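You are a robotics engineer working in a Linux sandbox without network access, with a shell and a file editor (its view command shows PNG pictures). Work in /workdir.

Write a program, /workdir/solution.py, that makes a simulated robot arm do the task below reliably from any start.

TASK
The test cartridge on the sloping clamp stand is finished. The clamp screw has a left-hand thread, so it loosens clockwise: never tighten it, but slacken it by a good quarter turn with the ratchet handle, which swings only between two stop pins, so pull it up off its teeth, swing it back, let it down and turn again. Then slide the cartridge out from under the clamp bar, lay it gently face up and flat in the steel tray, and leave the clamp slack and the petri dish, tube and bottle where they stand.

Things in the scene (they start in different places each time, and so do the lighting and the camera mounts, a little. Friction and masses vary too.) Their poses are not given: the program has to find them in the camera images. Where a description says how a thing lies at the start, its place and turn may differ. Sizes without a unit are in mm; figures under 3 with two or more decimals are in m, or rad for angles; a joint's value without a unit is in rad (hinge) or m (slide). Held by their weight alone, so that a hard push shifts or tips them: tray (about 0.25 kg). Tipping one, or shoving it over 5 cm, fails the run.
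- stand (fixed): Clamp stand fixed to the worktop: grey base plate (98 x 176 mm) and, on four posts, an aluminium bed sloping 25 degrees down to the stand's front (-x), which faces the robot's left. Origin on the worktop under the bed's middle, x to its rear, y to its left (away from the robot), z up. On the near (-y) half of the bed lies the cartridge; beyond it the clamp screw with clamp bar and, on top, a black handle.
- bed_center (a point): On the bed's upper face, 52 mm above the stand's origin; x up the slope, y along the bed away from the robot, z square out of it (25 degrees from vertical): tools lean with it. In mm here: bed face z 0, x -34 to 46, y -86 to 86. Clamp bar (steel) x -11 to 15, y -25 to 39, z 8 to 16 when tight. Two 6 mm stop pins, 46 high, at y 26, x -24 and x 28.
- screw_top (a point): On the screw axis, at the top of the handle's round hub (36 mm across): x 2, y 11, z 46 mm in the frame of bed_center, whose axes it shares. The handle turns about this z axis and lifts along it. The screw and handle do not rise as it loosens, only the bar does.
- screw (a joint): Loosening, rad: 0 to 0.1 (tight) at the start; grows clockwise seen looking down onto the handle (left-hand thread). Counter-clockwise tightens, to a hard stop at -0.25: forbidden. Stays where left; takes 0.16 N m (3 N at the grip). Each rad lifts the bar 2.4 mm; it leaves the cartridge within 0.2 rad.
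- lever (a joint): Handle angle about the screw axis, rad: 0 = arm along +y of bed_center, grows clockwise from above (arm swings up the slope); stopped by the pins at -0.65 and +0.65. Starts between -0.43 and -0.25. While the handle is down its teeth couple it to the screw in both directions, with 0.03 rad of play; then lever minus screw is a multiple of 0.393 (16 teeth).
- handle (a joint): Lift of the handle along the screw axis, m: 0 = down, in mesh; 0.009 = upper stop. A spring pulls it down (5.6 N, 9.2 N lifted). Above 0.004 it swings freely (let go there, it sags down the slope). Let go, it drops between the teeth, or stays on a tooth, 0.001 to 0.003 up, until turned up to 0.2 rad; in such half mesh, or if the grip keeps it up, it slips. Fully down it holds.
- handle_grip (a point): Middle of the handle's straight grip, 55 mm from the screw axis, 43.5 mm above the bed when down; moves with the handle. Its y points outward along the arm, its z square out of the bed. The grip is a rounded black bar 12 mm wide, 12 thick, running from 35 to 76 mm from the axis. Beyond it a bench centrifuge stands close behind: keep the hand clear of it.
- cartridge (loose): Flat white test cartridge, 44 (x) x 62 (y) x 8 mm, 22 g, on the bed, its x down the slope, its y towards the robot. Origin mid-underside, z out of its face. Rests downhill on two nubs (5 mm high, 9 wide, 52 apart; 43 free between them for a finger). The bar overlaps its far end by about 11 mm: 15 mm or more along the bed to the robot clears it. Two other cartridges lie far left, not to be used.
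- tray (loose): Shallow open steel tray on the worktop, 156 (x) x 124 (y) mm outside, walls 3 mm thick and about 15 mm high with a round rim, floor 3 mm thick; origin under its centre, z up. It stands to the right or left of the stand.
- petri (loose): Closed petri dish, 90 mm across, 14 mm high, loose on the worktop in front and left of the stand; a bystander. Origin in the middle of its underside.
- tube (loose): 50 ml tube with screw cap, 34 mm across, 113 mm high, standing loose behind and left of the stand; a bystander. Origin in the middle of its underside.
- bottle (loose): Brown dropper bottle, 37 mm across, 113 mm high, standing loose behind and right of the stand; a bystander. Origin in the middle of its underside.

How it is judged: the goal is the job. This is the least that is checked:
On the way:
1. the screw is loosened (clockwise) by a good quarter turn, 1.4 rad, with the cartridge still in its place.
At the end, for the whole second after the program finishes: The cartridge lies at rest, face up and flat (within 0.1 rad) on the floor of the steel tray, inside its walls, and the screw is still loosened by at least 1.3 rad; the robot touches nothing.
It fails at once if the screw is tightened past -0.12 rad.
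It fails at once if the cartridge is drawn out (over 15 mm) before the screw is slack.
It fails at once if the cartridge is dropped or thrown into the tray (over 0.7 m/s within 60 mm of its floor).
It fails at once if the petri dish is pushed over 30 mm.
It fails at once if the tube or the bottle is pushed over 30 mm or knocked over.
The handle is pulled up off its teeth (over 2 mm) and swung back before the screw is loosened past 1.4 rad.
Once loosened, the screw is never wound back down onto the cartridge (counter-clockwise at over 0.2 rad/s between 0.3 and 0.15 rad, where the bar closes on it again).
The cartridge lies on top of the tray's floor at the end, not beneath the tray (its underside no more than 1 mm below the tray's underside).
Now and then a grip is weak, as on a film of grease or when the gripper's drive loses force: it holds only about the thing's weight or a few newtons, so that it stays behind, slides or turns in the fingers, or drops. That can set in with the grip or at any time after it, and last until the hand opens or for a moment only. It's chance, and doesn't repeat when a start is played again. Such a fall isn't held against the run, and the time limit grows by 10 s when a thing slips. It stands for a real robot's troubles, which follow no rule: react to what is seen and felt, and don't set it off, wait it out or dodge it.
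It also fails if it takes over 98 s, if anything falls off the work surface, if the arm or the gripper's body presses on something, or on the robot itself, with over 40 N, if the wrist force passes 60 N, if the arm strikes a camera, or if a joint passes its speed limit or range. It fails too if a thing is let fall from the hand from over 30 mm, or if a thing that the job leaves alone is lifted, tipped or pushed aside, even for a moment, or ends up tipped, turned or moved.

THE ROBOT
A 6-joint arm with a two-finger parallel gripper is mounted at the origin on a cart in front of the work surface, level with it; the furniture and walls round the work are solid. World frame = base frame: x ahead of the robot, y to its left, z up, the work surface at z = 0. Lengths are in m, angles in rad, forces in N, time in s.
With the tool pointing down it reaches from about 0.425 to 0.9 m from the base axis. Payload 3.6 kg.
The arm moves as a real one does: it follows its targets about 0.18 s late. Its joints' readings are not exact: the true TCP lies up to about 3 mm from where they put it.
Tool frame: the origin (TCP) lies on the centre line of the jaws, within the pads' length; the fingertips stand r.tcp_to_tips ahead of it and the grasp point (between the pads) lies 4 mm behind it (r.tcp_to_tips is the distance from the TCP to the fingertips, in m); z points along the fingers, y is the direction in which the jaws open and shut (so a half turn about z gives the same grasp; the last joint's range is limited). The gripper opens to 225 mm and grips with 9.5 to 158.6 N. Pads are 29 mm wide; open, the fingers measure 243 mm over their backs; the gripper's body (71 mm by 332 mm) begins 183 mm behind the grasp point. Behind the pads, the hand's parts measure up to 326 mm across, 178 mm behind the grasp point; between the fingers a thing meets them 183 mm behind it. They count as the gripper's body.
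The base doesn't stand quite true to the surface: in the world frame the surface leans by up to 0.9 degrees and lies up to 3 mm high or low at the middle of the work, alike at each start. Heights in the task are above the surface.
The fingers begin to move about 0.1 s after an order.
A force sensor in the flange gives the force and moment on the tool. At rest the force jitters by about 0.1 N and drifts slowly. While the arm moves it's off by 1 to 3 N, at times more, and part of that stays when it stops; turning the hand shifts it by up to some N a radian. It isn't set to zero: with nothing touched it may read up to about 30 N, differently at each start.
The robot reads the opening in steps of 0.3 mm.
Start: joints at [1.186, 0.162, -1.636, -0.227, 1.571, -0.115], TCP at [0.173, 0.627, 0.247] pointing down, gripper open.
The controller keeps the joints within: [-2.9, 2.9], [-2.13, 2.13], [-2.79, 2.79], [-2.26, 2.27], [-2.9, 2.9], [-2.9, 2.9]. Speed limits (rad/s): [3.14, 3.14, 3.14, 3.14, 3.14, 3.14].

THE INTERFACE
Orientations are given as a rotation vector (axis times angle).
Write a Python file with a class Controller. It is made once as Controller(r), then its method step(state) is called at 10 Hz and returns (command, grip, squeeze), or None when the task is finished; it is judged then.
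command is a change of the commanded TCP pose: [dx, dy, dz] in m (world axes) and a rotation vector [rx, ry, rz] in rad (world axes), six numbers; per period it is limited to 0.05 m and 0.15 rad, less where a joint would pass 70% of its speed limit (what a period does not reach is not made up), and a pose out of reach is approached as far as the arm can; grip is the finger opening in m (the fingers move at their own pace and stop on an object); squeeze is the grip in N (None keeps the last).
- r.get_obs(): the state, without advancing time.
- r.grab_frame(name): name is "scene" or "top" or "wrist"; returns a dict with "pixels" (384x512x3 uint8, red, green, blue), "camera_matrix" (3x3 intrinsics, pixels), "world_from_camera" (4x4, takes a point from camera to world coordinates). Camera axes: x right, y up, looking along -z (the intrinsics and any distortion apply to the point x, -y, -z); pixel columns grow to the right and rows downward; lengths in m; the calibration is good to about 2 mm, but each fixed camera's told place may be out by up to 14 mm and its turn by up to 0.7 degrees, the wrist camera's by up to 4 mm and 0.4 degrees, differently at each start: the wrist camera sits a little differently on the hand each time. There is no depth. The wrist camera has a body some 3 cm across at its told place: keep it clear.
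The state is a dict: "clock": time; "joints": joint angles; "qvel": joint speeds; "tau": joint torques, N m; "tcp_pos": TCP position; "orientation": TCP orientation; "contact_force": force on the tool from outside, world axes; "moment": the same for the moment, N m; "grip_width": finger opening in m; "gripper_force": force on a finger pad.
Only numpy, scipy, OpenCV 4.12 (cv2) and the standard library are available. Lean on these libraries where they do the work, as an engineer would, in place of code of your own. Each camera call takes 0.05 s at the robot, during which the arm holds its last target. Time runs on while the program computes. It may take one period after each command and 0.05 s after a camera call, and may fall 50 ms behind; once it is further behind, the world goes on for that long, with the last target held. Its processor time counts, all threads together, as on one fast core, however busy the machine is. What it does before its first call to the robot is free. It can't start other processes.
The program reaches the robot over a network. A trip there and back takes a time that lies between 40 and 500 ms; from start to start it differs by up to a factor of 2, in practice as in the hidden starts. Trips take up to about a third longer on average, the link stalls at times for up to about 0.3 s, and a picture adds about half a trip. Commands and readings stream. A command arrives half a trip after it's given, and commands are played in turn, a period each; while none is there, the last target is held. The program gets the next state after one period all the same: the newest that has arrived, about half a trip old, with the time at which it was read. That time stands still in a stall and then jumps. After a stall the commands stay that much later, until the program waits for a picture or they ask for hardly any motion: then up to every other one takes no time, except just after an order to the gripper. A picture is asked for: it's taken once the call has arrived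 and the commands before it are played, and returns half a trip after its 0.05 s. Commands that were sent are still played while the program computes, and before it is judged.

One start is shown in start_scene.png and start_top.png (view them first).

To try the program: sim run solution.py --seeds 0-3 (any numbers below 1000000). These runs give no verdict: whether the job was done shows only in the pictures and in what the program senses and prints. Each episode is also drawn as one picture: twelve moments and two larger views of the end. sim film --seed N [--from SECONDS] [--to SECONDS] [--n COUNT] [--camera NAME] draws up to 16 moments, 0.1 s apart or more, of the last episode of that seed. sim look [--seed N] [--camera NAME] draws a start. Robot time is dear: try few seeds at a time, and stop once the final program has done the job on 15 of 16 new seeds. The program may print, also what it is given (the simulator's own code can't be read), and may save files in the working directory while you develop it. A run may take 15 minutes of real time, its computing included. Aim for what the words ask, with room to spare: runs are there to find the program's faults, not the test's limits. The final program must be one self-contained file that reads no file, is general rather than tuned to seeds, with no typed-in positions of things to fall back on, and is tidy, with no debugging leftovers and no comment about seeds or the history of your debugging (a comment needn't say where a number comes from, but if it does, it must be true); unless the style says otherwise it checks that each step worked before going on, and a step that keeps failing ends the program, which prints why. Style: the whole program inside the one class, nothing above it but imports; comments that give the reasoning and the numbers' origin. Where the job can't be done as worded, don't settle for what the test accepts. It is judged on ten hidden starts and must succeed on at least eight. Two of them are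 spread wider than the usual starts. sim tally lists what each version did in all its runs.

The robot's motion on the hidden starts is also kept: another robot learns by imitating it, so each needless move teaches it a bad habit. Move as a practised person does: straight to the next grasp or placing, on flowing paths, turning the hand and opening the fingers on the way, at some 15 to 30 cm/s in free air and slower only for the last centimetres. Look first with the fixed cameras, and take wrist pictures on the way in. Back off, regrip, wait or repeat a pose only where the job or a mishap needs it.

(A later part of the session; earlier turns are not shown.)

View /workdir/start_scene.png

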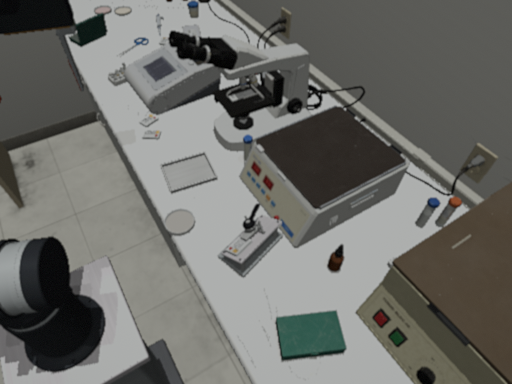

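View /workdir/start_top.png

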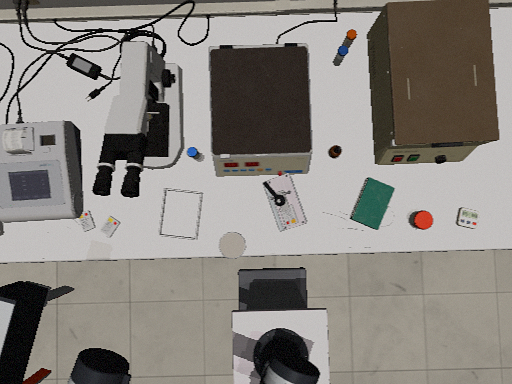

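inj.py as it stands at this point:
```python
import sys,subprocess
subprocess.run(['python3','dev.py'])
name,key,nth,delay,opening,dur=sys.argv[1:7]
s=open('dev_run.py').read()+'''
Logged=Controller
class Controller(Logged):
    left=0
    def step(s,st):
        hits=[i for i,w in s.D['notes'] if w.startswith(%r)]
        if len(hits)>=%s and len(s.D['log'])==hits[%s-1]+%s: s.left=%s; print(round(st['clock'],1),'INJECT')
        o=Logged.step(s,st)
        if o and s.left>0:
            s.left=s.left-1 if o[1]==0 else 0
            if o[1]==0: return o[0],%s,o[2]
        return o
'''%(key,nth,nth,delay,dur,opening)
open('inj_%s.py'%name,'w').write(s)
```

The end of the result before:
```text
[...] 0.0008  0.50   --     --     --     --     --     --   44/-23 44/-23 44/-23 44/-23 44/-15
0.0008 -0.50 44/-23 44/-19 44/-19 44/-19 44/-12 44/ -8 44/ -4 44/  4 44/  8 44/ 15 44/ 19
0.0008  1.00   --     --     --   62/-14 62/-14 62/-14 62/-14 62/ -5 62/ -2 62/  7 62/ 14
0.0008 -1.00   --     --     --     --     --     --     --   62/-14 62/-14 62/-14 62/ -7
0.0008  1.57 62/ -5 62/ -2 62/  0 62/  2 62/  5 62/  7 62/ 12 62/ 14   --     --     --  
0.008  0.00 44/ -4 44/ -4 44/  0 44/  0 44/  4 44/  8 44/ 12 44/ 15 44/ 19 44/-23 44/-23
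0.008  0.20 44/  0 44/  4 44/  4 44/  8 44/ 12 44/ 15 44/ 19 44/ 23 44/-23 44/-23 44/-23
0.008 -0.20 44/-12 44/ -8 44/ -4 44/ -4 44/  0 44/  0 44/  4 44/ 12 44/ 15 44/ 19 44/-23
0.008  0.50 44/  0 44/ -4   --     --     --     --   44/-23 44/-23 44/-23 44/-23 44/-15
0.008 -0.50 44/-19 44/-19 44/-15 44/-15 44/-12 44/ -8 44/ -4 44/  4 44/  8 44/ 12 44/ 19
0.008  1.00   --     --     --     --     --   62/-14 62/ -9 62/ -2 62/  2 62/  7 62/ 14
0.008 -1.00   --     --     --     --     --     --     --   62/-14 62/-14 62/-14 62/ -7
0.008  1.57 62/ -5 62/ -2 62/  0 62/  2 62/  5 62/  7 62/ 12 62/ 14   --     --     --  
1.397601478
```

```bash
cd /workdir && python3 inj.py E closed 2 9 0.047 2; python3 inj.py F closed 2 11 0.047 2
sim run inj_E.py --seeds 103 > oA 2>&1 & sim run inj_F.py --seeds 106 > oB 2>&1 & sim run inj_F.py --seeds 44 > oC 2>&1; wait; tail -n 30 oA oB oC; sim tally | tail -3
```

```text
==> oA <==
seed 103: ran (30.92 s, 0.8 s of it while the program computed)
  peaks (forces smoothed over 0.04 s; joint_speed as a share of its limit): {'wrist_N': 30.06, 'joint_speed': 0.28}
  printed:
    /workdir/d/run_1799222655086.pkl
    stand [0.5074 0.0156 0.0546] yaw 0.040 lever -0.367 [ 0.0028 -0.0455] mount [-0.0015 -0.0004 -0.0023]
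    8.3 closed 0.0125
    16.3 closed 0.0438
    17.2 INJECT
    The cartridge is neither in the hand nor in its place in the tray; looking for it.
    22.0 found [ 2.56564298e-03 -6.52190635e-02  6.93889390e-18]
    23.8 closed 0.0438
    26.6 over tray
    Done: the screw is slackened to about 1.7 rad and the cartridge lies in the tray.
seed 103 drawn, picture: /workdir/pics/film_49_103.png
1 run

==> oB <==
seed 106: ran (37.97 s, 0.98 s of it while the program computed)
  peaks (forces smoothed over 0.04 s; joint_speed as a share of its limit): {'wrist_N': 20.57, 'joint_speed': 0.31}
  printed:
    /workdir/d/run_1799222655087.pkl
    stand [ 0.5196 -0.0554  0.0542] yaw 0.191 lever -0.359 [ 0.0025 -0.0458] mount [-0.0007 -0.0015 -0.0043]
    8.5 closed 0.0125
    16.2 closed 0.0438
    17.3 INJECT
    The cartridge is neither in the hand nor in its place in the tray; looking for it.
    22.1 found [ 2.06942367e-03 -6.50275700e-02  1.38777878e-17]
    23.8 closed 0.0440
    The cartridge is neither in the hand nor in its place in the tray; looking for it.
    29.1 found [ 6.90062017e-04 -8.31714455e-02  1.04083409e-17]
    30.8 closed 0.0440
    33.6 over tray
    Done: the screw is slackened to about 1.6 rad and the cartridge lies in the tray.
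seed 106 drawn, picture: /workdir/pics/film_48_106.png
1 run

==> oC <==
seed 44: ran (32.8 s, 0.57 s of it while the program computed)
  peaks (forces smoothed over 0.04 s; joint_speed as a share of its limit): {'wrist_N': 33.92, 'joint_speed': 0.42}
  printed:
    /workdir/d/run_1799222655133.pkl
    stand [0.4569 0.0382 0.0548] yaw 0.886 lever -0.321 [ 0.0027 -0.0433] mount [ 0.0026 -0.0006 -0.0055]
    8.1 closed 0.0119
    15.9 closed 0.0435
    17.1 INJECT
    The cartridge is neither in the hand nor in its place in the tray; looking for it.
    22.2 found [ 7.43900624e-04 -6.40337962e-02  4.16333634e-17]
    24.3 closed 0.0432
    28.1 over tray
    Done: the screw is slackened to about 1.6 rad and the cartridge lies in the tray.
seed 44 drawn, picture: /workdir/pics/film_47_44.png
1 run
version 26, inj_E.py: 1 runs, on seeds 103; peak wrist force 30 N, highest fall 0 mm, largest shift of a thing to be left alone 0 mm
version 27, inj_F.py: 2 runs, on seeds 44,106; peak wrist force 34 N, highest fall 1 mm, largest shift of a thing to be left alone 0 mm
The program as it stands hasn't run.
```

```bash
cd /workdir && python3 - <<'E'
import pickle,numpy as np
for f in ['d/run_1799222655087.pkl','d/run_1799222655133.pkl']:
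    D=pickle.load(open(f,'rb')); i=[i for i,w in D['notes'] if w.startswith('closed')][2]; B=D['bed']
    F0=D['log'][i-9][0]['contact_force']
    for st,T,o in D['log'][i-9:i+20]:
        print('%.1f'%st['clock'],((np.linalg.inv(B)@np.r_[st['tcp_pos'],1])[:3]*1e3).round(1),((np.linalg.inv(B)@T)[:3,3]*1e3).round(1),((st['contact_force']-F0)@B[:3,:3]).round(1),round(st['grip_width']*1e3,1),round(st['gripper_force'],1))
    print()
E
sim film --seed 106 --from 23 --to 26 --n 16 --camera wrist
```

```text
22.8 [  1.2 -45.2  32.9] [  3.  -45.9  10.6] [0. 0. 0.] 54.0 0.0
22.9 [  1.6 -45.3  25.3] [  3.  -45.9  10. ] [ 0.2  0.2 -0. ] 54.0 0.0
23.0 [  1.8 -45.4  20.5] [  3.  -45.9  10. ] [ 0.6  1.  -1.4] 54.0 0.0
23.1 [  2.3 -45.5  15.6] [  3.  -45.9  10. ] [ 0.   0.4 -1.1] 54.0 0.0
23.2 [  2.8 -45.6  12.9] [  3.  -45.9  10. ] [ 0.3  0.4 -0.1] 54.0 0.0
23.4 [  3.2 -45.7  11.5] [  3.  -45.9  10. ] [0.3 0.1 0.5] 54.0 0.0
23.4 [  3.4 -45.8  10.9] [  3.  -45.9  10. ] [0.3 0.7 0.1] 54.0 0.0
23.6 [  3.6 -45.7  10.7] [  3.  -45.9  10. ] [0.3 0.7 0.1] 54.0 0.0
23.6 [  3.6 -45.8  10.7] [  3.  -45.9  10. ] [0.  0.8 0.1] 53.7 0.0
23.8 [  3.6 -45.8  10.6] [  3.  -45.9  10.2] [-0.2  0.4  0.5] 44.0 15.9
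23.9 [  3.4 -45.7  10.6] [  3.  -45.9  10.7] [0.4 0.6 0.5] 44.0 11.9
23.9 [  3.2 -45.7  10.6] [  3.2 -45.9  11.4] [0.7 0.5 0.2] 43.8 6.7
24.1 [  3.1 -45.7  10.6] [  4.3 -46.   12.1] [0.1 0.5 0.2] 44.0 4.1
24.1 [  3.1 -45.7  10.6] [  6.6 -46.1  12.4] [ 0.3  0.6 -0.1] 44.0 4.1
24.2 [  3.  -45.6  10.6] [  9.5 -46.6  12.5] [ 0.2  0.6 -0. ] 44.0 4.1
24.4 [  3.  -45.7  10.6] [ 12.1 -48.1  12.6] [0.8 1.3 1.7] 44.0 4.1
24.4 [  2.9 -47.2  10.1] [ 13.3 -50.4  14.3] [-0.2  0.5 -0.3] 44.0 4.1
24.5 [  4.3 -48.   10.4] [ 13.3 -52.7  19.3] [-0.7  0.8 -0.9] 44.0 4.1
24.6 [  6.9 -48.5  11.1] [ 12.5 -54.2  27.4] [-0.7  0.9 -0.1] 44.0 4.1
24.7 [  9.7 -48.5  12.2] [ 13.9 -54.1  37. ] [-0.6  0.3  0.1] 44.0 4.1
24.9 [ 12.2 -49.2  14.6] [ 20.6 -51.1  43.6] [-0.1  1.1 -1.2] 43.8 4.1
24.9 [ 13.2 -52.1  17.9] [ 33.3 -44.2  44.7] [ 0.2  1.4 -1.1] 43.8 4.1
25.1 [ 13.6 -55.9  22.7] [ 49.7 -34.4  40.3] [-0.1  0.5 -1.9] 43.8 4.1
25.1 [ 14.6 -56.   30.6] [ 49.6 -37.4  41.5] [-1.5  0.9  0.1] 26.3 0.0
25.2 [ 17.9 -53.5  37.7] [ 48.8 -45.8  45.7] [-2.5  0.  -0. ] 4.4 0.0
25.4 [ 26.9 -48.2  40.9] [ 45.9 -58.5  53.8] [-1.8 -1.   1.3] 0.6 0.0
25.4 [ 38.8 -41.6  40.9] [ 40.9 -71.4  64.7] [ 3.4  2.6 -0.7] 0.6 0.0
25.6 [ 45.1 -40.5  41.4] [ 35.7 -80.4  74.3] [ 2.6  3.3 -0.3] 0.6 0.0
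25.6 [ 47.6 -44.   45.6] [ 32.5 -85.1  79.9] [ 1.1  2.  -2.3] 0.6 0.0

23.4 [ -0.1 -41.   23.3] [  1.2 -43.   13.2] [0. 0. 0.] 54.0 0.0
23.5 [ -0.  -41.2  19.2] [  1.2 -43.   13.2] [-0.1  1.1  0.1] 54.0 0.0
23.6 [  0.4 -41.6  16.4] [  1.2 -43.   13.2] [-0.1  0.6  0.6] 54.0 0.0
23.7 [  0.8 -42.   14.8] [  1.2 -43.   13.2] [0.3 0.6 0.1] 54.0 0.0
23.8 [  1.1 -42.3  14.2] [  1.2 -43.   13.2] [-0.   0.7 -0. ] 54.0 0.0
23.9 [  1.3 -42.5  13.9] [  1.2 -43.   13.2] [0.3 0.5 0.4] 54.0 0.0
24.0 [  1.4 -42.6  13.9] [  1.2 -43.   13.2] [-0.1  0.7  0.3] 54.0 0.0
24.1 [  1.4 -42.6  13.8] [  1.2 -43.   13.2] [0.  0.7 0.1] 53.7 0.0
24.2 [  1.4 -42.7  13.8] [  1.2 -43.   13.2] [-0.4  1.2  0.3] 44.6 0.0
24.3 [  1.4 -42.7  13.8] [  1.2 -43.   13.4] [-0.2  0.9  0.9] 43.2 11.9
24.4 [  1.4 -42.7  13.8] [  1.2 -43.   13.9] [-0.1  0.9  1. ] 43.2 11.9
24.5 [  1.4 -42.7  13.8] [  1.5 -43.   14.6] [-0.2  1.   1.1] 43.2 12.0
24.6 [  1.4 -42.7  13.8] [  2.6 -43.1  15.3] [-0.   1.   1.3] 43.2 12.0
24.7 [  1.4 -42.7  13.8] [  4.8 -43.3  15.6] [-0.1  1.   1. ] 43.2 12.0
24.8 [  1.4 -42.7  13.8] [  7.9 -43.5  15.7] [0.  1.  1.1] 43.2 12.0
24.9 [  1.4 -42.7  13.8] [ 10.8 -44.5  15.7] [-0.   1.   1.4] 43.2 12.0
25.0 [  1.3 -42.9  13.7] [ 12.6 -46.5  16.4] [0.2 1.5 5.2] 43.2 12.1
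25.1 [  0.8 -44.2  13.8] [ 13.1 -49.2  19.5] [ 1.6  1.3 -0.3] 43.2 11.9
25.2 [  1.  -45.9  13.9] [ 12.6 -51.4  25.8] [-2.   0.3 -0.6] 43.2 11.9
25.3 [  3.7 -45.8  14.5] [ 11.8 -52.5  34.7] [-0.9  1.   0. ] 43.2 11.9
25.4 [  8.  -45.5  15.5] [ 11.  -51.   46.2] [-0.3  1.5  0.3] 43.2 11.9
25.5 [ 10.7 -46.4  16.4] [ 10.1 -45.2  60.1] [-0.2  1.4 -0.7] 43.2 11.9
25.6 [ 12.4 -48.2  18.7] [  7.3 -34.2  74.1] [-0.3  1.4 -0.9] 43.2 11.9
25.7 [ 12.9 -50.6  23.7] [  1.1 -19.2  85.1] [-0.4  1.3 -1.6] 43.2 11.9
25.8 [ 13.5 -52.9  30.5] [-8.7 -2.3 91.1] [-0.1 -0.6 -1.8] 43.2 11.9
25.9 [ 13.6 -53.   39.1] [-20.5  15.1  93.1] [-0.4 -1.4  0.5] 43.2 11.9
26.0 [ 13.1 -50.2  48.5] [-33.3  32.   92.2] [ 1.  -0.6  0.4] 43.2 11.9
26.1 [ 10.8 -40.2  64. ] [-46.6  48.6  89.5] [-1.  -0.4  1.9] 43.2 11.9
26.2 [  6.7 -27.6  76. ] [-60.1  65.1  86.3] [-0.6 -1.  -1. ] 43.2 11.9

picture: /workdir/pics/part_6_106.png
```

```bash
cd /workdir && python3 - <<'E'
import pickle,glob,numpy as np
for f in sorted(glob.glob('d/run_*'))[3:]:
    D=pickle.load(open(f,'rb'))
    for i in [i for i,w in D['notes'] if w.startswith('closed')][1:]:
        L=[st for st,T,o in D['log'][i:i+16] if st['grip_width']>.04 and abs(st['grip_width']-D['log'][i][0]['grip_width'])<.001]
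        print(f[-10:-4],np.round([s['gripper_force'] for s in L]).astype(int))
E
```

```text
055049 [12 12 12 12 12 12 12 12 12 12 12 12 12 12 12 12]
055395 [12 12 12 12 12 12 12 12 12 12 12 12 12 12 12 12]
324568 [12 12 12 12 12 12 12 12 12 12 12 12 12 12 12 12]
324821 [12 12 12 12 12 12 12 12 12 12 12 12 12 12 12 12]
324961 [12 12 12 12 12 12 12 12 12 12 12 12 12 12 12 12]
325095 [11 12 12 12 12 12 12 12 12 12 12 12 12 12 12 12]
395245 [12 12 12 12 12 12 12  3  2  2  2  2  2  2  2  2]
395246 [12 12 12 12 12 12 12 12 12 12 12 12 12 12 12 12]
395565 [12 12 12 12 12 12 12 12 12 12 12 12 12 12 12 12]
395604 [12 12 12 12 12 12 12 12 12 12 12 12 12 12 12 12]
395830 [12 12 12 12 12 12 12 12 12 12 12 12 12 12 12 12]
395944 [12 12 12 12 12 12 12 12 12 12 12 12 12 12 12 12]
395948 [12 12 12 12 12 12 12 12 12 12 12 12 12 12 12 12]
396544 [11 12 12 12 12 12 12 12 12 12 12 12 12 12 12 12]
683684 []
683684 [12 12 12 12 12 12 12 12 12 12 12 12 12 12 12 12]
683701 [12 12 12 12 12 12 12 12 12 12 12]
683701 []
683701 [12 12 12 12 12 12 12 12 12 12 12 12 12 12 12 12]
683904 [12 12 12 12 12 12 12 12 12 12 12 12 12 12 12 12]
683904 [12 12 12 12 12 12 12 12 12 12 12 12 12 12 12 12]
900805 [12 12 12 12 12 12 12 12 12 12 12 12 12 12 12 12]
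900805 [12 12 12 12 12 12 12 12 12 12 12 12 12 12 12 12]
900858 [12 12 12 12 12 12 12 12 12 12 12 12 12 12 12 12]
900858 [12 12 12 12 12 12 12 12 12 12 12 12 12 12 12 12]
900917 [12 12 12  3  2  2  2  2  2 12]
900917 [12 12 12 12 12 12 12 12 12 12 12 12 12 12 12 12]
969562 [12 12 12 12 12 12 12 12 12 12 12 12 12 12 12 12]
969562 [14 14 14 14 14 14 12 12 12 12 12 12 12 12 12 12]
969900 [11 12 12 12 12 12 12 12 12 12 12 12 12 12 12 12]
969900 [12 12 12 12 12 12 12 12 12 12 12 12 12 12 12 12]
969942 [12 12 12 12 12 12 12 12 12 12 12 12 12 12 12 12]
057077 [12 12 12 12 12 12 12 12 12 12 12 12 12 12 12 12]
057077 [17 12 12 12 12 12 12 12 11 11 12 13 12 12 12 12]
057464 [12 12 12 12 12 12 12 12 12 12 12 12 12 12 12 12]
057725 [12 12 12 12 12 12 12 12 12 12 12 12 12 12 12 12]
258754 [12 12 12 12 12 12 12 12 12 12 12 12 12 12 12 12]
258817 [12 12 12 12 12 12 12 12 12 12 12 12 12 12 12 12]
655086 [12 12 12 12 12 12 12 12 12 12 12 12 12  0]
655086 [12 12 12 12 12 12 12 12 12 12 12 12 12 12 12 12]
655087 [12 12 12 12 12 12 12 12 12 12 12 12 12 12 12]
655087 [16 12  7  4  4  4  4  4  4  4  4  4  4  4]
655087 [17 12 12 12 12 12 12 12 12 12 12 12 12 12 12 12]
655133 [12 12 12 12 12 12 12 12 12 12 12 12 12 12 12  1]
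655133 [12 12 12 12 12 12 12 12 12 12 12 12 12 12 12 12]
```

```bash
cd /workdir && awk 'length>110{print FNR": "length}' solution.py; for r in 108-109 110-111 112-113 114-115; do sim run solution.py --seeds $r > g_$r 2>&1 & done; wait; cat g_1* | grep -v "printed\|^. run"; sim tally | tail -1
```

```text
733: 111
749: 111
seed 108: ran (24.77 s, 0.68 s of it while the program computed)
  peaks (forces smoothed over 0.04 s; joint_speed as a share of its limit): {'wrist_N': 26.91, 'joint_speed': 0.28}
    Done: the screw is slackened to about 1.6 rad and the cartridge lies in the tray.
seed 109: ran (23.81 s, 0.66 s of it while the program computed)
  peaks (forces smoothed over 0.04 s; joint_speed as a share of its limit): {'wrist_N': 23.42, 'joint_speed': 0.29}
    Done: the screw is slackened to about 1.7 rad and the cartridge lies in the tray.
seed 108 drawn, picture: /workdir/pics/film_57_108.png
seed 109 drawn, picture: /workdir/pics/film_57_109.png
seed 110: ran (24.34 s, 0.63 s of it while the program computed)
  peaks (forces smoothed over 0.04 s; joint_speed as a share of its limit): {'wrist_N': 19.67, 'joint_speed': 0.3}
    Done: the screw is slackened to about 1.7 rad and the cartridge lies in the tray.
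seed 111: ran (24.06 s, 0.63 s of it while the program computed)
  peaks (forces smoothed over 0.04 s; joint_speed as a share of its limit): {'wrist_N': 22.7, 'joint_speed': 0.29}
    Done: the screw is slackened to about 1.7 rad and the cartridge lies in the tray.
seed 110 drawn, picture: /workdir/pics/film_55_110.png
seed 111 drawn, picture: /workdir/pics/film_55_111.png
seed 112: ran (31.32 s, 0.79 s of it while the program computed)
  peaks (forces smoothed over 0.04 s; joint_speed as a share of its limit): {'wrist_N': 24.33, 'joint_speed': 0.29}
    The cartridge is neither in the hand nor in its place in the tray; looking for it.
    Done: the screw is slackened to about 1.7 rad and the cartridge lies in the tray.
seed 113: ran (23.62 s, 0.73 s of it while the program computed)
  peaks (forces smoothed over 0.04 s; joint_speed as a share of its limit): {'wrist_N': 27.64, 'joint_speed': 0.27}
    Done: the screw is slackened to about 1.6 rad and the cartridge lies in the tray.
seed 112 drawn, picture: /workdir/pics/film_51_112.png
seed 113 drawn, picture: /workdir/pics/film_51_113.png
seed 114: ran (23.43 s, 0.61 s of it while the program computed)
  peaks (forces smoothed over 0.04 s; joint_speed as a share of its limit): {'wrist_N': 22.93, 'joint_speed': 0.32}
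    Done: the screw is slackened to about 1.6 rad and the cartridge lies in the tray.
seed 115: ran (22.78 s, 0.57 s of it while the program computed)
  peaks (forces smoothed over 0.04 s; joint_speed as a share of its limit): {'wrist_N': 20.06, 'joint_speed': 0.31}
    Done: the screw is slackened to about 1.7 rad and the cartridge lies in the tray.
seed 114 drawn, picture: /workdir/pics/film_53_114.png
seed 115 drawn, picture: /workdir/pics/film_53_115.png
version 28, solution.py as it stands: 8 runs, on seeds 108-115; peak wrist force 28 N, highest fall 0 mm, largest shift of a thing to be left alone 0 mm
```

```bash
cd /workdir && for r in 116-117 118-119 120-121 122-123; do sim run solution.py --seeds $r > h_$r 2>&1 & done; wait; cat h_1* | grep -v "printed\|^. run\|drawn"; sim tally | tail -1; sim film --seed 112 --from 14.5 --to 20 --n 16 --camera wrist
python3 - <<'E'
import cv2,glob,numpy as np
t=[]
for s in range(108,124):
    im=cv2.imread(glob.glob('pics/film_*_%d.png'%s)[0])[675:1000,100:500].copy();cv2.putText(im,str(s),(5,25),0,.9,(0,0,255),2);t.append(im)
cv2.imwrite('v.png',np.vstack([np.hstack(t[i*4:i*4+4]) for i in range(4)]))
E
```

View /workdir/v.png

```text
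seed 116: ran (24.3 s, 0.48 s of it while the program computed)
  peaks (forces smoothed over 0.04 s; joint_speed as a share of its limit): {'wrist_N': 19.78, 'joint_speed': 0.29}
    Done: the screw is slackened to about 1.7 rad and the cartridge lies in the tray.
seed 117: ran (24.6 s, 0.44 s of it while the program computed)
  peaks (forces smoothed over 0.04 s; joint_speed as a share of its limit): {'wrist_N': 19.84, 'joint_speed': 0.32}
    Done: the screw is slackened to about 1.7 rad and the cartridge lies in the tray.
seed 118: ran (23.47 s, 0.58 s of it while the program computed)
  peaks (forces smoothed over 0.04 s; joint_speed as a share of its limit): {'wrist_N': 30.18, 'joint_speed': 0.27}
    Done: the screw is slackened to about 1.7 rad and the cartridge lies in the tray.
seed 119: ran (22.68 s, 0.43 s of it while the program computed)
  peaks (forces smoothed over 0.04 s; joint_speed as a share of its limit): {'wrist_N': 27.51, 'joint_speed': 0.29}
    Done: the screw is slackened to about 1.7 rad and the cartridge lies in the tray.
seed 120: ran (25.82 s, 0.71 s of it while the program computed)
  peaks (forces smoothed over 0.04 s; joint_speed as a share of its limit): {'wrist_N': 29.27, 'joint_speed': 0.4}
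    Done: the screw is slackened to about 1.7 rad and the cartridge lies in the tray.
seed 121: ran (24.7 s, 0.49 s of it while the program computed)
  peaks (forces smoothed over 0.04 s; joint_speed as a share of its limit): {'wrist_N': 20.95, 'joint_speed': 0.31}
    Done: the screw is slackened to about 1.6 rad and the cartridge lies in the tray.
seed 122: ran (23.96 s, 0.47 s of it while the program computed)
  peaks (forces smoothed over 0.04 s; joint_speed as a share of its limit): {'wrist_N': 23.06, 'joint_speed': 0.29}
    Done: the screw is slackened to about 1.7 rad and the cartridge lies in the tray.
seed 123: ran (23.92 s, 0.45 s of it while the program computed)
  peaks (forces smoothed over 0.04 s; joint_speed as a share of its limit): {'wrist_N': 20.63, 'joint_speed': 0.31}
    Done: the screw is slackened to about 1.6 rad and the cartridge lies in the tray.
version 28, solution.py as it stands: 16 runs, on seeds 108-123; peak wrist force 30 N, highest fall 0 mm, largest shift of a thing to be left alone 0 mm
picture: /workdir/pics/part_7_112.png
```

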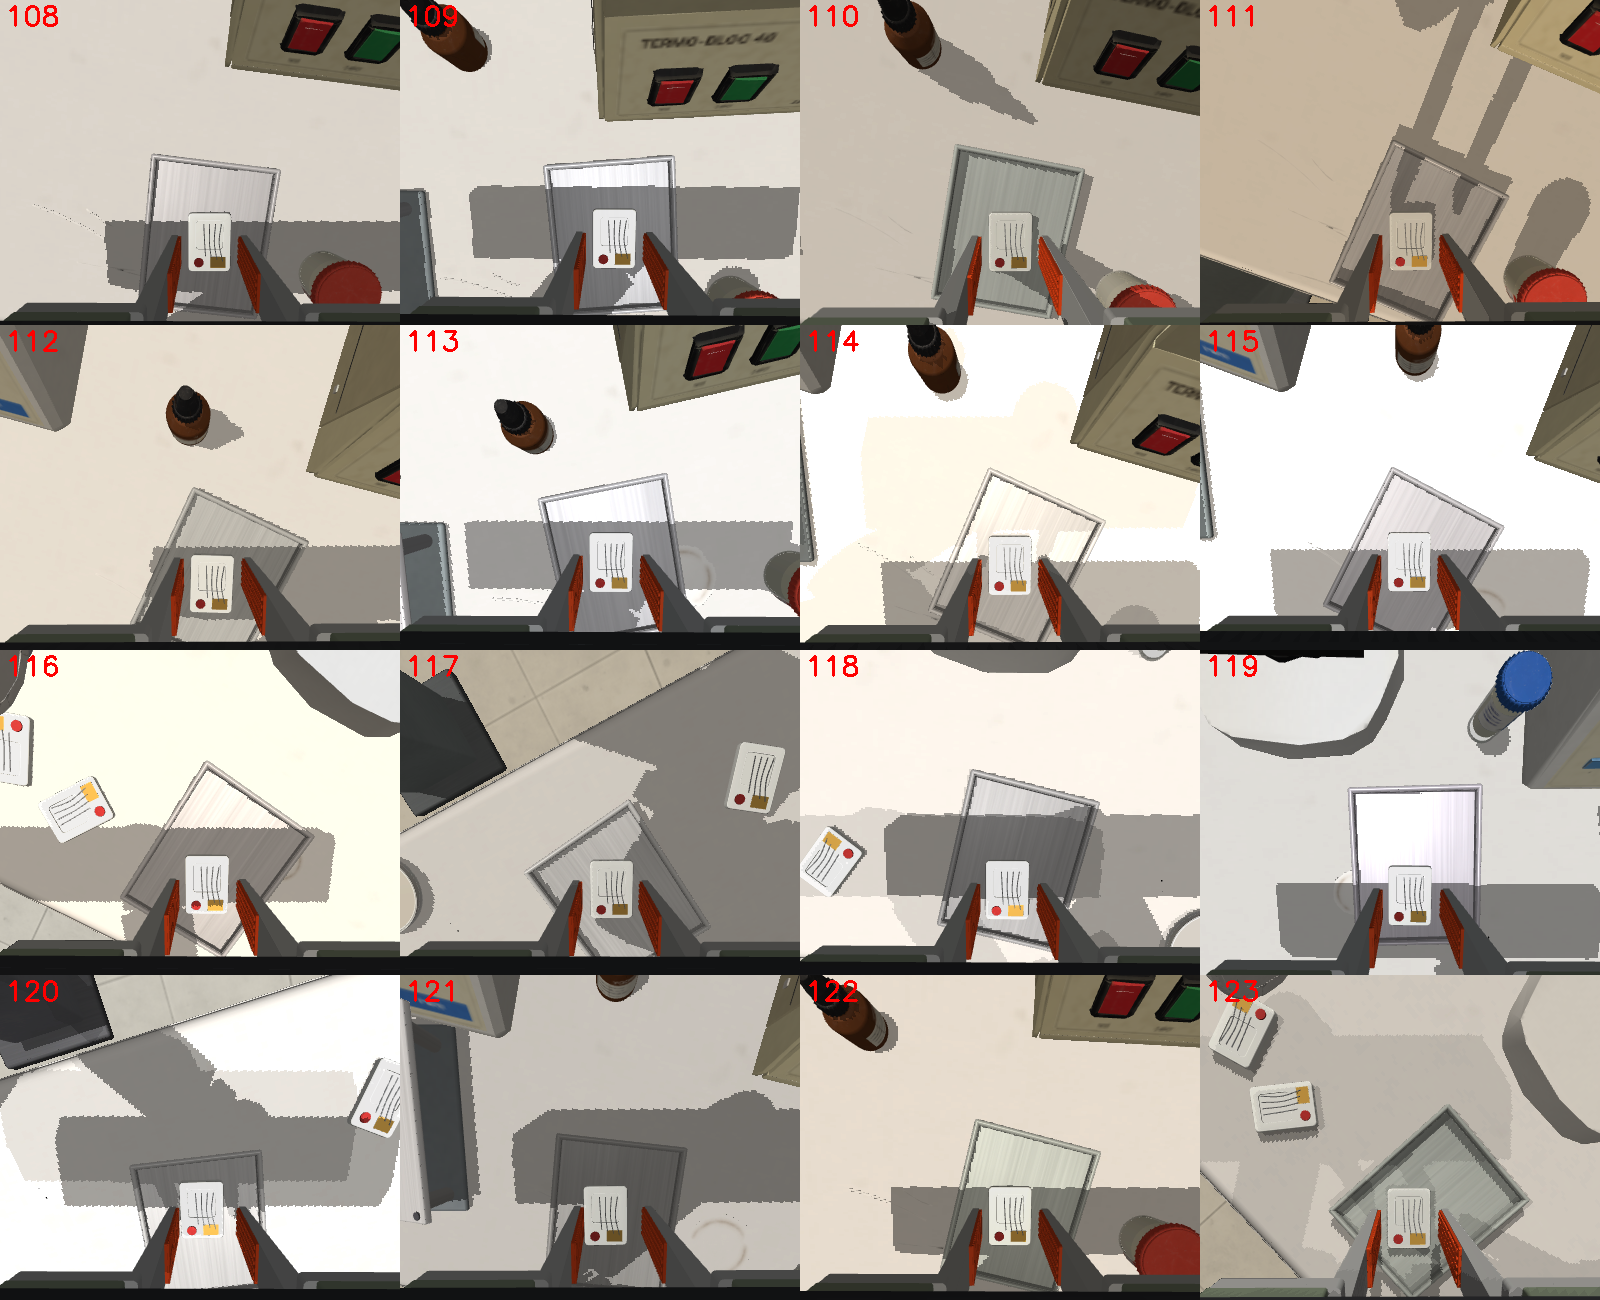

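View /workdir/pics/part_7_112.png

```bash
cd /workdir && grep -n "print\|open(\|seed\|note" solution.py; head -9 solution.py; sim tally | tail -1
```

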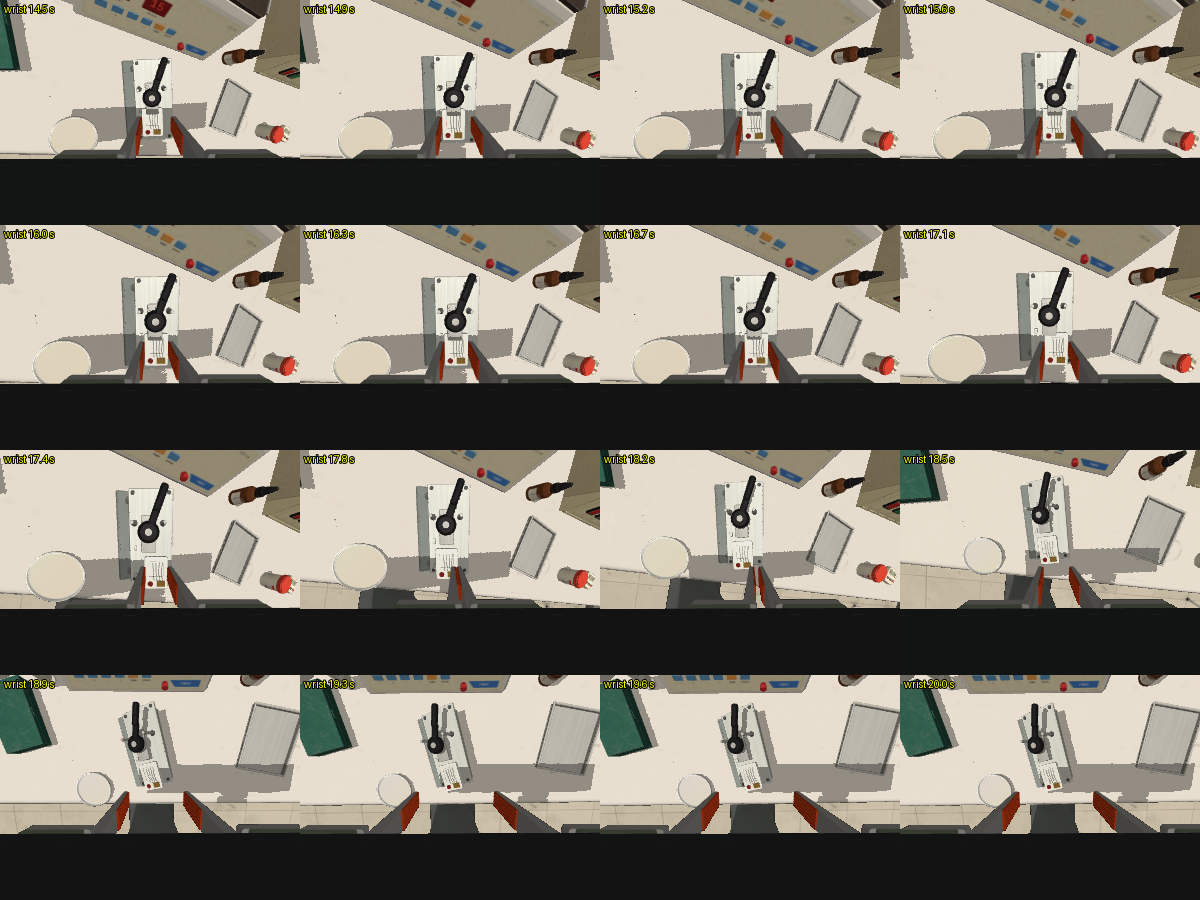

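```text
59:            print("Giving up:", reason)
67:        print(f"Done: the screw is slackened to about {screw:.1f} rad and the cartridge lies in the tray.")
618:        print("The handle slipped in the fingers; taking hold again.")
835:            print("The cartridge is neither in the hand nor in its place in the tray; looking for it.")
import cv2
import numpy as np
from scipy.ndimage import map_coordinates
from scipy.optimize import least_squares
from scipy.spatial.transform import Rotation, Slerp


class Controller:
    """Slackens the clamp with the ratchet, draws the cartridge out and lays it in the tray.
version 28, solution.py as it stands: 16 runs, on seeds 108-123; peak wrist force 30 N, highest fall 0 mm, largest shift of a thing to be left alone 0 mm
```

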